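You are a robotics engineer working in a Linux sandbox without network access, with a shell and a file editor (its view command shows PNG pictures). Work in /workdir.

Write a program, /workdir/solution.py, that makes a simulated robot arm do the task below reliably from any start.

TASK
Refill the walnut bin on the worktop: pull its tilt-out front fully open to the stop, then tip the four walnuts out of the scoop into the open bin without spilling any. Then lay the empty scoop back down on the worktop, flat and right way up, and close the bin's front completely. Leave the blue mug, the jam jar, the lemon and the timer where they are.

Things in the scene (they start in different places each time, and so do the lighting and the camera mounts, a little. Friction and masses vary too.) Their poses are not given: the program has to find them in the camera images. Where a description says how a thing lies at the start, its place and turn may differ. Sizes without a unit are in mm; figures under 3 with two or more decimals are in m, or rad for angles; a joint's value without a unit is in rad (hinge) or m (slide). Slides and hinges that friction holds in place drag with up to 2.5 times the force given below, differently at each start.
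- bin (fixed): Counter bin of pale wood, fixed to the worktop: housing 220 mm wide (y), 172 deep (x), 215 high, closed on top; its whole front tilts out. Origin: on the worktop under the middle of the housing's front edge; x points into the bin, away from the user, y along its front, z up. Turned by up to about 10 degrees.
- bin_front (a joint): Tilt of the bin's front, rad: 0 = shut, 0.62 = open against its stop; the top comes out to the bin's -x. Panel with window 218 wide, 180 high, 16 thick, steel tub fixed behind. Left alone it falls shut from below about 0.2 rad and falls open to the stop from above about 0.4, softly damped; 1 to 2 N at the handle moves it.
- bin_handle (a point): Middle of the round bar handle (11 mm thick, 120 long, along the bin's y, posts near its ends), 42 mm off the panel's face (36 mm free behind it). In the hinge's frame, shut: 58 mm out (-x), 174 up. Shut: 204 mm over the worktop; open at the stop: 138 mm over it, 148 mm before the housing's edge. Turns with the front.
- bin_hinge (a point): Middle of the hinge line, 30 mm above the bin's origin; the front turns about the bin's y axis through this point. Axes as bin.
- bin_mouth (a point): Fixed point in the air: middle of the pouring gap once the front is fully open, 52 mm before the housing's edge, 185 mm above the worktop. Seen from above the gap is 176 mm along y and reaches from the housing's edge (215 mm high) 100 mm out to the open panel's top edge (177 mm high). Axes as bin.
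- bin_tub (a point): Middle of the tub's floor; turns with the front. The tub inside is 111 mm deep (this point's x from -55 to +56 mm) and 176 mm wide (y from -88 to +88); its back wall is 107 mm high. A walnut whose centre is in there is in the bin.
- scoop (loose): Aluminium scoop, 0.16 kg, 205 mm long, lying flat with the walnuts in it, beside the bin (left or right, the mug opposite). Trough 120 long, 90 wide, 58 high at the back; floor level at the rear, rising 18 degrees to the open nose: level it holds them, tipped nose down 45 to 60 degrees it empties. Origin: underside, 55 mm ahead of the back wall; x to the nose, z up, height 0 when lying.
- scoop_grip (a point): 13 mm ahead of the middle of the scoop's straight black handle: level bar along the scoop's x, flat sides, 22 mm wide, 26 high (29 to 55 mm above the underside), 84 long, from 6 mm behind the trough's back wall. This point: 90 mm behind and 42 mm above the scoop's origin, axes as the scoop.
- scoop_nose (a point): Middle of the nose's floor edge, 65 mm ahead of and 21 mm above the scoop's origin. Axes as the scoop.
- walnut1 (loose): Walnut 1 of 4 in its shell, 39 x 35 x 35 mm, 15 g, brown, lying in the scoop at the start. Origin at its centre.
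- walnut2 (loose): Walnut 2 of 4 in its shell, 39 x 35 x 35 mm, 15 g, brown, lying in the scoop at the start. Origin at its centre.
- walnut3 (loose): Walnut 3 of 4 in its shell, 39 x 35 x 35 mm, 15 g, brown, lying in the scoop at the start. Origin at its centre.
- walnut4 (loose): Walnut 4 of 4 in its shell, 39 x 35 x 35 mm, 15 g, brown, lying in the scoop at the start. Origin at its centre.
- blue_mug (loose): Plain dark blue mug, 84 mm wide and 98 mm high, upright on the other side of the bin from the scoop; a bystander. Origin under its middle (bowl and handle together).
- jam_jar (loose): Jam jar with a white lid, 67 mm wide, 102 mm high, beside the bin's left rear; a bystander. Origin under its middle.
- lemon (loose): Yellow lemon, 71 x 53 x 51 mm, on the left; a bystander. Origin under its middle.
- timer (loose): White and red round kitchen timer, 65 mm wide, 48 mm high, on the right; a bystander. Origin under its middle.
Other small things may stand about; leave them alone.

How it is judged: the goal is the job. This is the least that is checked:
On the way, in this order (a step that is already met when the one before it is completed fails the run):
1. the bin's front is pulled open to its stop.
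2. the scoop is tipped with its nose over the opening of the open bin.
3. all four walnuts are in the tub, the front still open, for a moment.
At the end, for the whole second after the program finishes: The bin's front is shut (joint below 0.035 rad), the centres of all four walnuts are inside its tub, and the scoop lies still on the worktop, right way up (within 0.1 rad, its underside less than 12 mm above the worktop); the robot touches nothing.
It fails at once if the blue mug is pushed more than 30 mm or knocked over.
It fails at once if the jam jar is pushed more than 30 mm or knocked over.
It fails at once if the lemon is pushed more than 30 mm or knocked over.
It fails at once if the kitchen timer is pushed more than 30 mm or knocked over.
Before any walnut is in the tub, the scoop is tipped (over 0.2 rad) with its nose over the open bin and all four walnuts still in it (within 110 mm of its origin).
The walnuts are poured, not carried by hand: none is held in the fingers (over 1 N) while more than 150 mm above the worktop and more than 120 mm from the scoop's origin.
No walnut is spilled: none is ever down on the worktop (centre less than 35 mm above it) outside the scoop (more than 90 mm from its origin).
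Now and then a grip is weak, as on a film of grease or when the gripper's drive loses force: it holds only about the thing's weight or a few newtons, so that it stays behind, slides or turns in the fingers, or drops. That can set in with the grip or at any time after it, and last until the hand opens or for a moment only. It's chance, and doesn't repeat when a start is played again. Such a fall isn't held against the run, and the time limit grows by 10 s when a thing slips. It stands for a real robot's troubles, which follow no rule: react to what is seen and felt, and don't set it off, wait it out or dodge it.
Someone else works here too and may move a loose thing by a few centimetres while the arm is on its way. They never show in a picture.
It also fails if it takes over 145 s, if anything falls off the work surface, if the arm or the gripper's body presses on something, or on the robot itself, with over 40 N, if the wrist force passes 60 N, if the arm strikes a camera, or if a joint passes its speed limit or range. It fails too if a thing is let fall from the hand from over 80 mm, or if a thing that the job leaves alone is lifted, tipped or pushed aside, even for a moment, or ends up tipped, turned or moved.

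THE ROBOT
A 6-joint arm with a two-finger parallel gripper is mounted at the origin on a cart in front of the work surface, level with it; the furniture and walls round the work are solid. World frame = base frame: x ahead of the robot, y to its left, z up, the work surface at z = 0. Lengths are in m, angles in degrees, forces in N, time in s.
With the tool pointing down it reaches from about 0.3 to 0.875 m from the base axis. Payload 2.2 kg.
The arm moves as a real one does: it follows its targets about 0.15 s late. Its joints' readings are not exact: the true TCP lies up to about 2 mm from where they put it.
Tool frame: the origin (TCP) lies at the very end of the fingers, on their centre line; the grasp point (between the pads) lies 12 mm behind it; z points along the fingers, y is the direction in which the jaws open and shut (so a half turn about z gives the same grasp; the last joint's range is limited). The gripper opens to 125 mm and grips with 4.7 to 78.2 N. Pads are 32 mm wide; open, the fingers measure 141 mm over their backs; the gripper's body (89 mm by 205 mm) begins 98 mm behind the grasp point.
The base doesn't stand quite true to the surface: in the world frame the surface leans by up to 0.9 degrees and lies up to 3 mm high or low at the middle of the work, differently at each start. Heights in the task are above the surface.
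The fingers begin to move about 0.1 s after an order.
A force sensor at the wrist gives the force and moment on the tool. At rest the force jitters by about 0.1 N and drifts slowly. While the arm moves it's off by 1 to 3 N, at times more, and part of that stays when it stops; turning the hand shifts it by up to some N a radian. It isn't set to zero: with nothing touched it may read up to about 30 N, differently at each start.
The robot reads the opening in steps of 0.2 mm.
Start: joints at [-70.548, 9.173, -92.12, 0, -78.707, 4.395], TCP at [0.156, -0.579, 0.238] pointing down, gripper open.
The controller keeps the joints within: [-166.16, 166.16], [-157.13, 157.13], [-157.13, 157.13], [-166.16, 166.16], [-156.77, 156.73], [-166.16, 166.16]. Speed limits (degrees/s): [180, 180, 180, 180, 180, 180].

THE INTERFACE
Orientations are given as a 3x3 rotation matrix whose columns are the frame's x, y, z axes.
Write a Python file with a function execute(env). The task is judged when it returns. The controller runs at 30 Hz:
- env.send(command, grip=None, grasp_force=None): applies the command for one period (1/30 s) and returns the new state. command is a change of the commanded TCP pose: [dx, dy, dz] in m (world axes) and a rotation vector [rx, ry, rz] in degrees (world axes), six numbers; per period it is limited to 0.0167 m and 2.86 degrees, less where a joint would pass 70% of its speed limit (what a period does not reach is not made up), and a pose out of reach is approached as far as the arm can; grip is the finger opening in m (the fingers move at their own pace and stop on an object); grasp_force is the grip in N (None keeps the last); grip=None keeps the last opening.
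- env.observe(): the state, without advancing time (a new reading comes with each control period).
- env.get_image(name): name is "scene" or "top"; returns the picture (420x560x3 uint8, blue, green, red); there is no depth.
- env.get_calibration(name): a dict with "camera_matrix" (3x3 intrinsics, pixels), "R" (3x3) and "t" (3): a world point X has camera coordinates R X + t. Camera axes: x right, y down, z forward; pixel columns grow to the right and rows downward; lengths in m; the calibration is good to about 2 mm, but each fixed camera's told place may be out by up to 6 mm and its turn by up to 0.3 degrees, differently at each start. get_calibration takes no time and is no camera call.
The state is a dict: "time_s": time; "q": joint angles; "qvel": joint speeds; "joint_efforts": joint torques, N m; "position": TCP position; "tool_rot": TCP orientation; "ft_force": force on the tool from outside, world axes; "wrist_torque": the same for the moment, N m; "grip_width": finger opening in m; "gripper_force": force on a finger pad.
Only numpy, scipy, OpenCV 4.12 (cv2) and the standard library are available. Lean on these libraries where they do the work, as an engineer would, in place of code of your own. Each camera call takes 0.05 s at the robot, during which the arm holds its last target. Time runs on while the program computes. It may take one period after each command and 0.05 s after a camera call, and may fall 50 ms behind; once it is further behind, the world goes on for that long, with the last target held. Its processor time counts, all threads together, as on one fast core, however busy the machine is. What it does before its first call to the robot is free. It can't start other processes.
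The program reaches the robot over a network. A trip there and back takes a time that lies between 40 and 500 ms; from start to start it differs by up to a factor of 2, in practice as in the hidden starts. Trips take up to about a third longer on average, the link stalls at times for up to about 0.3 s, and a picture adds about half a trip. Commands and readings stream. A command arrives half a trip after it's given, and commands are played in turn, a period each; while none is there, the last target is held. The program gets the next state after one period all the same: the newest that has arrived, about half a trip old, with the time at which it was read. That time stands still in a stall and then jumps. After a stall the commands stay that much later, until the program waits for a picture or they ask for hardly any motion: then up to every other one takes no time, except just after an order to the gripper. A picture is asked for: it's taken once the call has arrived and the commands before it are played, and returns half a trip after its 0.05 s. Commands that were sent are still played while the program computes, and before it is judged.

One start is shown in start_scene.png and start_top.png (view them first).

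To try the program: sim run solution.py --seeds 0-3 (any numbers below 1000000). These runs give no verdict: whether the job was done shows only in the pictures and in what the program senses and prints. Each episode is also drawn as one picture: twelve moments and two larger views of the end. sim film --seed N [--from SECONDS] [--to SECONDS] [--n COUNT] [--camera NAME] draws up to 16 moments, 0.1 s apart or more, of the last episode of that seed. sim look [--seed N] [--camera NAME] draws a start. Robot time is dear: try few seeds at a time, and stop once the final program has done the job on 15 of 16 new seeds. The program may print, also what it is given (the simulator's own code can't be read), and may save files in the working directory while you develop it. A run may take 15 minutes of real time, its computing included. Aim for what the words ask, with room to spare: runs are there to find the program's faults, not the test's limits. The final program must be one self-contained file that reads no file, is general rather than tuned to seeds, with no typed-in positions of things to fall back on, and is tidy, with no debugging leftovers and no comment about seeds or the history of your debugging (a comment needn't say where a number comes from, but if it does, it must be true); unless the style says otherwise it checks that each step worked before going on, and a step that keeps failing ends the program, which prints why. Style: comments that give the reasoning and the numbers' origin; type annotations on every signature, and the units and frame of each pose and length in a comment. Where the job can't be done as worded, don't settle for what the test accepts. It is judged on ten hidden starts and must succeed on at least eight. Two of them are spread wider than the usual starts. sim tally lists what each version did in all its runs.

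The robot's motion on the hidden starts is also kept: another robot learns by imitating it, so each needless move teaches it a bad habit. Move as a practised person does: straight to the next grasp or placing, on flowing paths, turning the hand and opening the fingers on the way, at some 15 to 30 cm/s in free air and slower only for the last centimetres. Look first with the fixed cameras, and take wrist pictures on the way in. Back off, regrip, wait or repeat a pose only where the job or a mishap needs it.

```bash
cd /workdir; ls -la; sim --help; python3 -V; nproc
```

View /workdir/start_scene.png

View /workdir/start_top.png

```text
total 728
drwxr-xr-x  3 agent agent   4096 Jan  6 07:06 .
drwxr-xr-x 23 root  root    4096 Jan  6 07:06 ..
drwxr-xr-x  2 agent agent   4096 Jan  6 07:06 pics
-rw-r--r--  1 agent agent 342671 Jan  1  1970 start_scene.png
-rw-r--r--  1 agent agent 385675 Jan  1  1970 start_top.png
usage: sim [-h] {run,look,film,tally} ...

positional arguments:
  {run,look,film,tally}

options:
  -h, --help            show this help message and exit
Python 3.13.15
4
```

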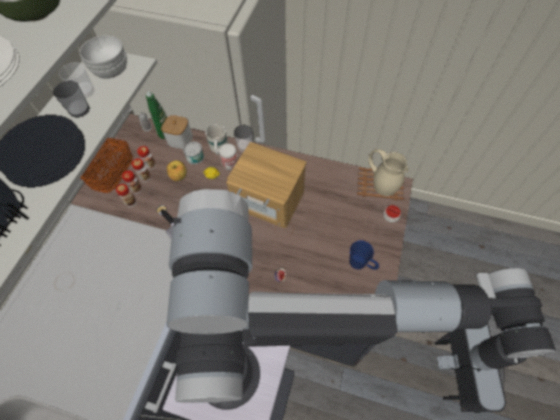

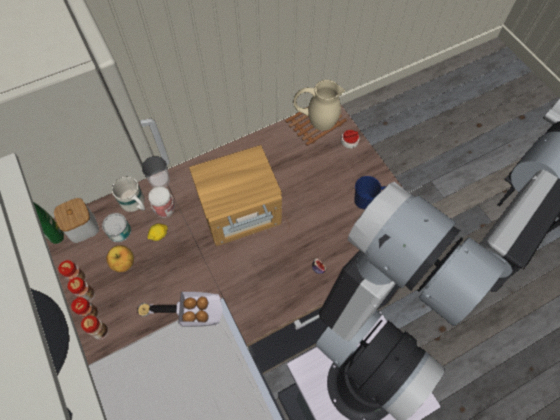

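```bash
cd /workdir; for c in run look film tally; do sim $c --help; done; ls pics; sim tally; python3 -c "import scipy,cv2,numpy;print(scipy.__version__,cv2.__version__,numpy.__version__)"; pip list 2>/dev/null
```

```bash
cd /workdir; python3 -c "
import cv2
for n in ['scene','top']:
    i=cv2.imread(f'start_{n}.png');cv2.imwrite(f'/tmp/{n}.png',cv2.resize(i,None,fx=2.5,fy=2.5,interpolation=cv2.INTER_CUBIC))
"; sim look --seed 1
```

View /tmp/top.png

```text
usage: sim run [-h] [--seeds SEEDS] [--film] program

positional arguments:
  program

options:
  -h, --help     show this help message and exit
  --seeds SEEDS
  --film
usage: sim look [-h] [--seed SEED] [--camera CAMERA]

options:
  -h, --help       show this help message and exit
  --seed SEED
  --camera CAMERA
usage: sim film [-h] [--seed SEED] [--from START] [--to STOP] [--n N]
                [--camera CAMERA]

options:
  -h, --help       show this help message and exit
  --seed SEED
  --from START
  --to STOP
  --n N
  --camera CAMERA
usage: sim tally [-h] [program]

positional arguments:
  program

options:
  -h, --help  show this help message and exit
no runs yet
1.16.1 4.12.0 2.3.5
```

```text
picture: /workdir/pics/look_1.png
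```

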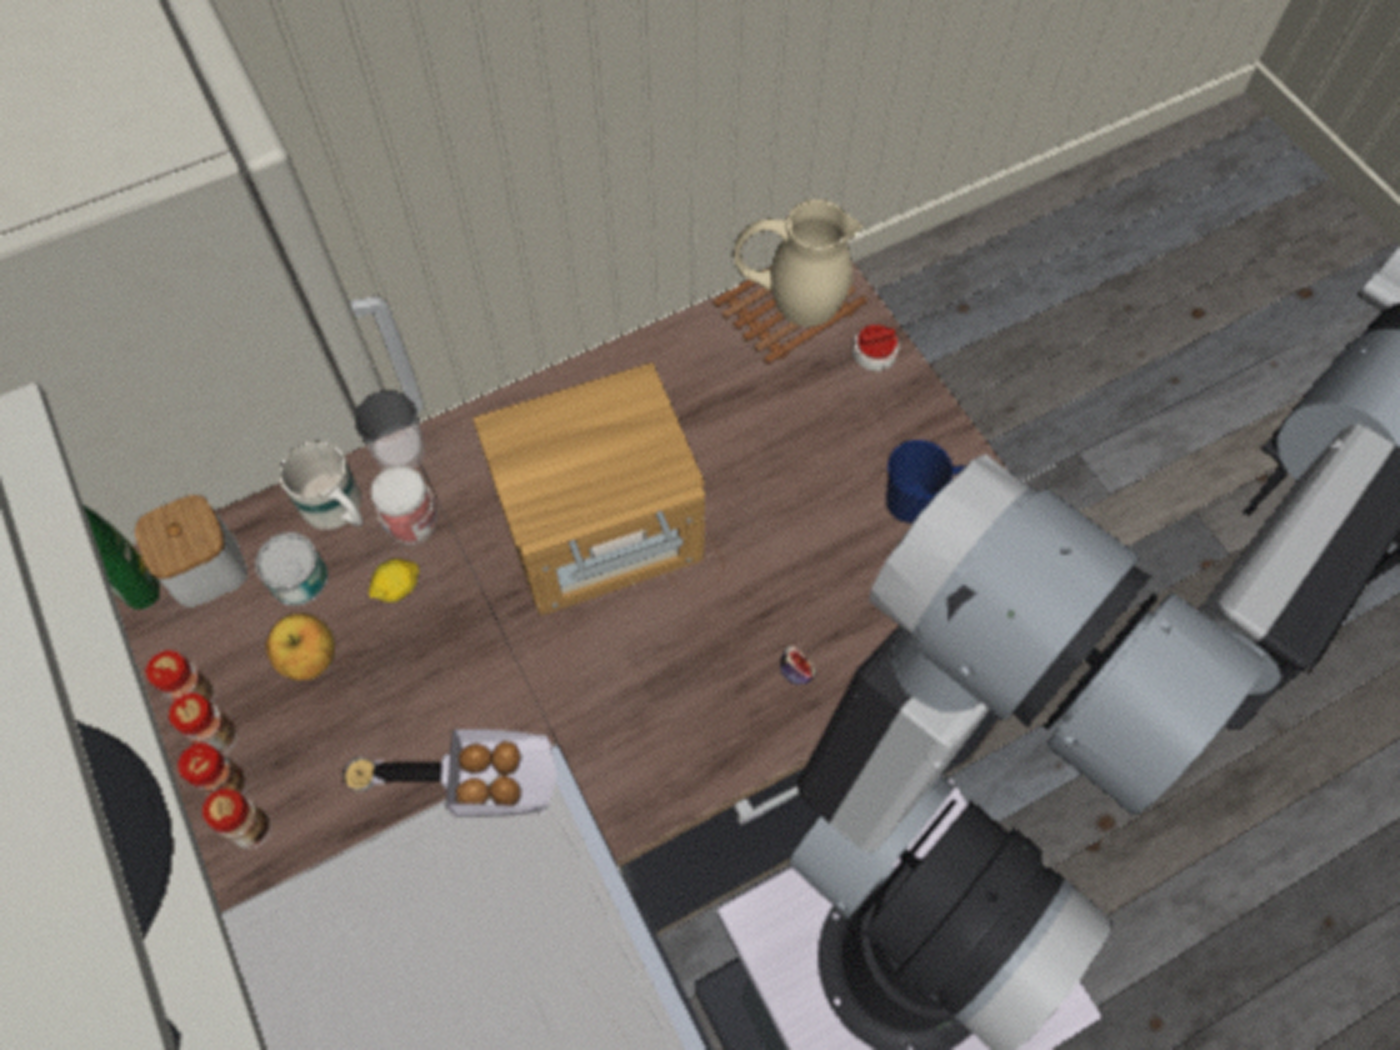

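```bash
cd /workdir; for s in 0 2 3 4 5 6 7 8; do sim look --seed $s; done; python3 -c "
import cv2;print(cv2.imread('pics/look_1.png').shape)"; sim look --seed 1 --camera xx
```

View /workdir/pics/look_1.png

```text
picture: /workdir/pics/look_2.png
picture: /workdir/pics/look_3.png
picture: /workdir/pics/look_4.png
picture: /workdir/pics/look_5.png
picture: /workdir/pics/look_6.png
picture: /workdir/pics/look_7.png
picture: /workdir/pics/look_8.png
picture: /workdir/pics/look_9.png
(420, 560, 3)
refused: cameras: scene, top
```

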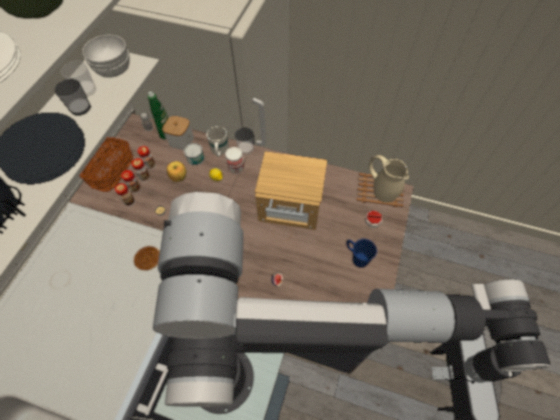

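```bash
cd /workdir; for s in 0 1 2 3 4 5 6 7 8 9 10 11; do sim look --seed $s --camera top; done > /tmp/l.txt; python3 -c "
import cv2,numpy as np
f=[l.split()[1] for l in open('/tmp/l.txt')]
im=[cv2.imread(x) for x in f]
cv2.imwrite('/tmp/m.png',np.vstack([np.hstack(im[i:i+3]) for i in range(0,12,3)]))
"
```

View /tmp/m.png

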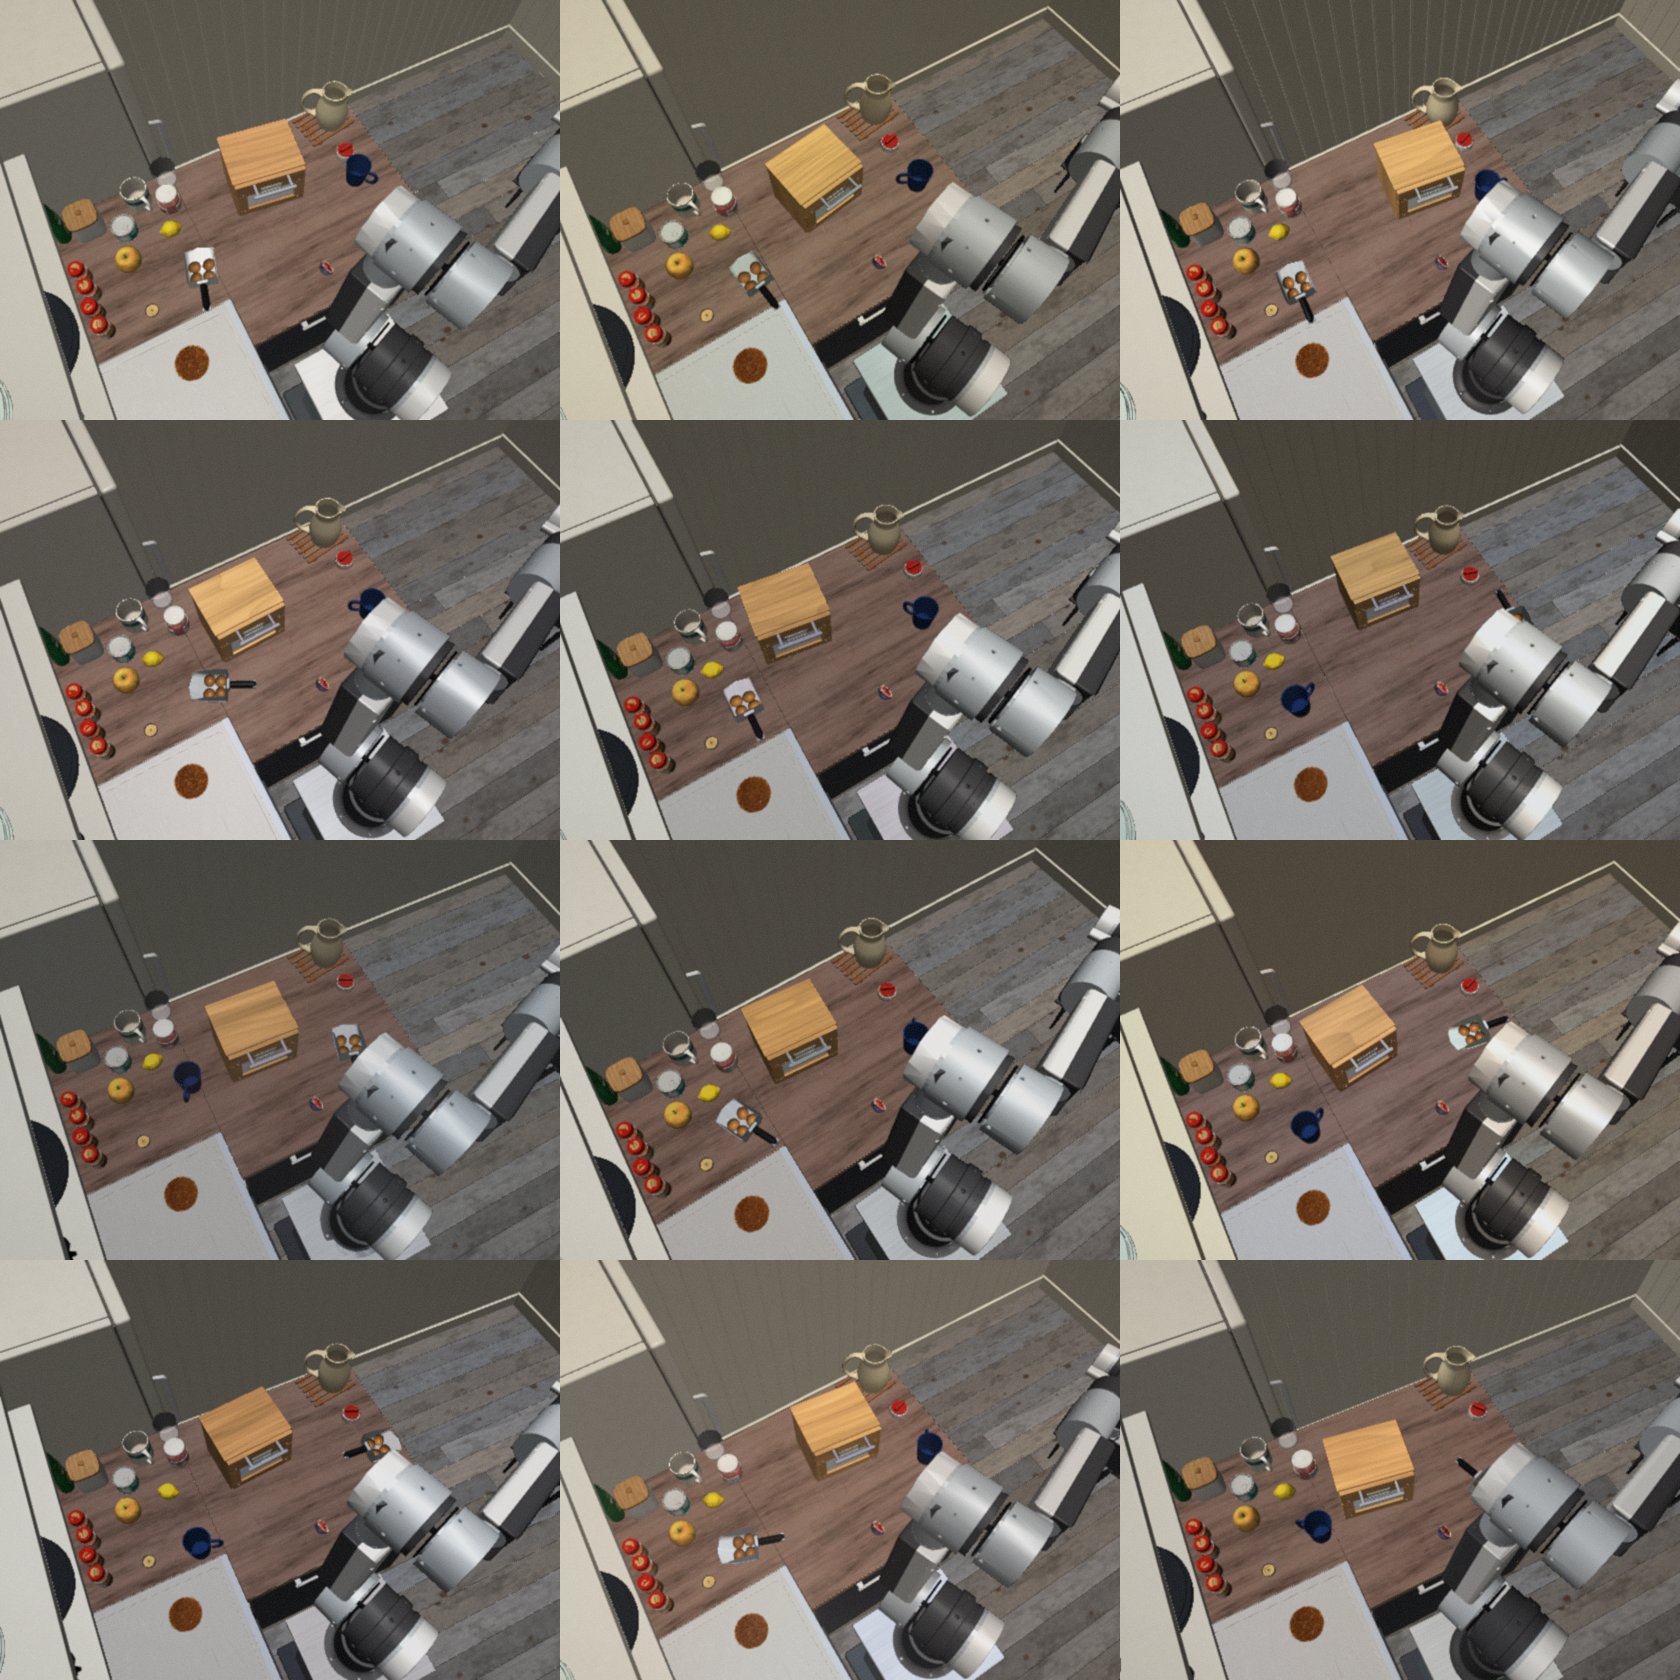

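```bash
mkdir -p /workdir/dev /workdir/data; cd /workdir; cat > dev/probe1.py <<'E'
import numpy as np, pickle, time
def execute(env):
    D={'cal':{n:env.get_calibration(n) for n in('scene','top')},'log':[],'im':[]}
    s=env.observe(); print(s); print(D['cal'])
    def snap():
        D['im'].append((env.observe(),{n:env.get_image(n) for n in('scene','top')}))
    snap()
    def go(d,n,grip=None,hold=15):
        w=np.sin(np.pi*(np.arange(n)+.5)/n)**2; w/=w.sum()
        for k in w: 
            c=np.array(d)*k; D['log'].append((c,env.send(c,grip)))
        for k in range(hold): D['log'].append((np.zeros(6),env.send(np.zeros(6),grip)))
    go([0.1,0.1,0.2,0,0,0],45);snap()
    go([0,0,0,30,0,0],30);go([0,0,0,0,30,0],30);snap();go([0,0,0,0,-30,0],30);go([0,0,0,-30,0,0],30)
    go([0.2,0.3,0.0,0,0,75],70,0.04);snap()
    go([0,0.18,-0.05,0,0,90],70,0.04);snap()
    go([0,0,0,0,-30,0],30);snap()
    go([0,0,0,0,30,0],30,0.0);snap()
    go([0,0.25,0,0,0,-90],60,0.08);snap()
    pickle.dump(D,open('/workdir/data/probe1.pkl','wb'))
E
time sim run dev/probe1.py --seeds 5; ls data pics
```

```text
seed 5: ran (29.47 s)
  peaks (forces smoothed over 0.04 s; joint_speed as a share of its limit): {'wrist_N': 1.22, 'joint_speed': 0.63}
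  printed:
    {'time_s': 0.0, 'q': array([-70.54087293,   9.17406416, -92.71262904,   0.13824248,
           -78.69724281,   4.39290479]), 'qvel': array([ 0.05412665,  0.16208279, -0.06579791, -0.15678473, -0.05361162,
            0.00017617]), 'joint_efforts': array([-2.57571981e-01, -4.35857260e+01,  3.02818716e+01, -1.84222928e+00,
           -1.04151846e-01,  7.87550493e-03]), 'position': array([ 0.15513087, -0.57420883,  0.23283852]), 'tool_rot': array([[ 0.25946096, -0.9657529 , -0.00116408],
           [-0.96569821, -0.2594588 ,  0.01039693],
           [-0.01034289, -0.00157345, -0.99994527]]), 'ft_force': array([ 1.69171852, -8.60505706, -1.67571008]), 'wrist_torque': array([-0.58900821, -0.06315292, -0.2797533 ]), 'gripper_force': 0.0, 'grip_width': 0.12509499999999998}
    {'scene': {'camera_matrix': array([[389.85304227,   0.        , 284.0841135 ],
           [  0.        , 389.85304227, 204.71015667],
           [  0.        ,   0.        ,   1.        ]]), 'R': array([[ 0.28861576, -0.95726935, -0.0183393 ],
           [-0.81662317, -0.23612131, -0.52666244],
           [ 0.49982752,  0.16697938, -0.84987666]]), 't': array([-0.18179465,  0.55217347,  1.20676254])}, 'top': {'camera_matrix': array([[489.70309242,   0.        , 278.43753367],
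           [  0.        , 489.70309242, 200.38822434],
           [  0.        ,   0.        ,   1.        ]]), 'R': array([[-0.48391208, -0.87491413, -0.01882452],
           [-0.77336696,  0.43761577, -0.45868942],
           [ 0.40955176, -0.2074071 , -0.88839724]]), 't': array([0.2474085 , 0.51788111, 1.39159833])}}
seed 5 drawn, picture: /workdir/pics/film_1_5.png
1 run
data:
probe1.pkl

pics:
film_1_5.png
look_1.png
look_11.png
look_12.png
look_13.png
look_14.png
look_15.png
look_16.png
look_17.png
look_18.png
look_19.png
look_2.png
look_20.png
look_21.png
look_22.png
look_3.png
look_4.png
look_5.png
look_6.png
look_7.png
look_8.png
look_9.png

real	1m0.947s
user	0m0.034s
sys	0m0.011s
```

```bash
cd /workdir; cat > dev/v1.py <<'E'
import pickle,numpy as np,cv2
np.set_printoptions(precision=3,suppress=True,linewidth=160)
D=pickle.load(open('data/probe1.pkl','rb'))
for n,c in D['cal'].items(): print(n,-c['R'].T@c['t'])
rows=[]
for s,im in D['im']:
    print(s['time_s'],s['q'],s['position'],s['ft_force'],s['wrist_torque'],s['grip_width'],s['gripper_force']); rows.append(np.hstack([im['scene'],im['top']]))
cv2.imwrite('/tmp/m.png',np.vstack([np.hstack(rows[i:i+2]) for i in range(0,8,2)]))
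p=D['im'][0][0]['position'].copy()
for c,s in D['log'][:62:2]: print(round(s['time_s'],3),s['position'],s['ft_force'],s['wrist_torque'])
E
python3 dev/v1.py
```

View /tmp/m.png

View /workdir/pics/film_1_5.png

```text
scene [-0.1   -0.245  1.313]
top [-0.05   0.278  1.478]
0.0 [-70.541   9.174 -92.713   0.138 -78.697   4.393] [ 0.155 -0.574  0.233] [ 1.692 -8.605 -1.676] [-0.589 -0.063 -0.28 ] 0.12509499999999998 0.0
2.9583 [-57.114   0.569 -80.142  -0.    -99.288  17.86 ] [ 0.255 -0.479  0.438] [ 2.05  -8.523 -1.832] [-0.568 -0.045 -0.268] 0.12509499999999998 0.0
7.0833 [ -54.573   40.004  -41.603   -5.334 -139.399   25.787] [ 0.256 -0.48   0.438] [  4.299 -11.891  -1.626] [-1.391 -0.863 -0.33 ] 0.12509499999999998 0.0
14.0417 [-16.164  -6.966 -87.323   0.003 -99.652 -16.141] [ 0.456 -0.18   0.438] [ -0.24  -11.572  -1.783] [-0.742 -0.033  0.292] 0.039991 0.0
18.0 [  5.831 -12.688 -97.595  -0.008 -95.071 -84.165] [0.456 0.    0.389] [  2.771 -14.226  -1.991] [-0.787 -0.217  0.541] 0.039991 0.0
20.625 [  10.262  -43.914 -123.978   -5.357  -70.524  -79.351] [0.455 0.001 0.389] [ -0.096 -14.026  -2.689] [-0.898  0.787 -0.013] 0.039991 0.0
23.2583 [  5.944 -12.691 -97.769  -0.068 -94.788 -84.169] [0.457 0.001 0.387] [  2.007 -14.009  -1.621] [-0.788 -0.207  0.531] 0.000394 0.0
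26.8833 [ 33.802  -3.496 -89.419   0.013 -94.167  32.962] [0.456 0.25  0.388] [ -0.457 -11.31   -1.461] [-0.722 -0.04   0.279] 0.079982 0.0
0.992 [ 0.155 -0.574  0.233] [ 1.694 -8.624 -1.541] [-0.58  -0.049 -0.278]
1.058 [ 0.155 -0.574  0.233] [ 1.525 -8.614 -1.825] [-0.588 -0.054 -0.269]
1.125 [ 0.155 -0.574  0.233] [ 1.729 -8.688 -1.544] [-0.584 -0.05  -0.282]
1.192 [ 0.155 -0.574  0.233] [ 1.431 -8.649 -1.735] [-0.574 -0.052 -0.276]
1.258 [ 0.155 -0.574  0.233] [ 1.779 -8.626 -1.775] [-0.591 -0.051 -0.267]
1.325 [ 0.155 -0.574  0.233] [ 1.498 -8.62  -1.778] [-0.58  -0.054 -0.279]
1.392 [ 0.155 -0.574  0.233] [ 1.577 -8.696 -1.828] [-0.569 -0.044 -0.27 ]
1.458 [ 0.155 -0.574  0.233] [ 1.535 -8.698 -1.869] [-0.601 -0.045 -0.29 ]
1.525 [ 0.155 -0.574  0.233] [ 1.607 -9.    -2.573] [-0.605 -0.049 -0.288]
1.583 [ 0.155 -0.574  0.235] [ 1.344 -8.588 -2.894] [-0.598 -0.008 -0.282]
1.658 [ 0.157 -0.574  0.24 ] [ 1.379 -8.32  -2.642] [-0.637 -0.013 -0.279]
1.725 [ 0.16  -0.572  0.246] [ 1.396 -9.696 -2.183] [-0.629  0.007 -0.269]
1.792 [ 0.164 -0.57   0.254] [  0.278 -11.114  -2.84 ] [-0.625 -0.004 -0.276]
1.858 [ 0.169 -0.565  0.264] [ 1.339 -8.984 -2.715] [-0.629 -0.008 -0.285]
1.917 [ 0.174 -0.56   0.275] [ 2.385 -8.69  -2.519] [-0.62  -0.    -0.276]
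1.992 [ 0.182 -0.553  0.29 ] [ 1.562 -9.053 -0.817] [-0.609 -0.033 -0.279]
2.058 [ 0.19  -0.545  0.306] [ 2.818 -8.824 -1.095] [-0.609 -0.027 -0.279]
2.125 [ 0.198 -0.537  0.323] [ 2.549 -8.153 -1.081] [-0.581 -0.041 -0.288]
2.192 [ 0.207 -0.529  0.341] [ 1.735 -8.513 -1.777] [-0.568 -0.057 -0.274]
2.258 [ 0.216 -0.52   0.358] [ 0.837 -9.186 -1.808] [-0.544 -0.064 -0.282]
2.325 [ 0.224 -0.512  0.375] [ 0.545 -9.661 -2.157] [-0.558 -0.072 -0.284]
2.392 [ 0.232 -0.504  0.391] [ 0.388 -9.394 -0.819] [-0.536 -0.076 -0.278]
2.458 [ 0.239 -0.498  0.404] [ 0.853 -9.374 -0.105] [-0.519 -0.074 -0.285]
2.525 [ 0.245 -0.492  0.416] [ 2.155 -9.013 -1.308] [-0.531 -0.078 -0.286]
2.592 [ 0.249 -0.487  0.425] [ 2.352 -8.052  0.258] [-0.517 -0.089 -0.279]
2.658 [ 0.252 -0.484  0.431] [ 2.294 -7.93  -0.697] [-0.524 -0.095 -0.281]
2.725 [ 0.254 -0.482  0.434] [ 2.059 -7.925 -1.212] [-0.549 -0.08  -0.287]
2.792 [ 0.255 -0.48   0.436] [ 2.18  -8.463 -1.174] [-0.543 -0.073 -0.286]
2.858 [ 0.255 -0.48   0.438] [ 1.582 -8.423 -1.401] [-0.56  -0.059 -0.275]
2.925 [ 0.255 -0.48   0.438] [ 2.008 -8.764 -1.649] [-0.565 -0.061 -0.273]
4.117 [ 0.256 -0.479  0.438] [ 1.69  -8.788 -1.936] [-0.578 -0.053 -0.287]
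```

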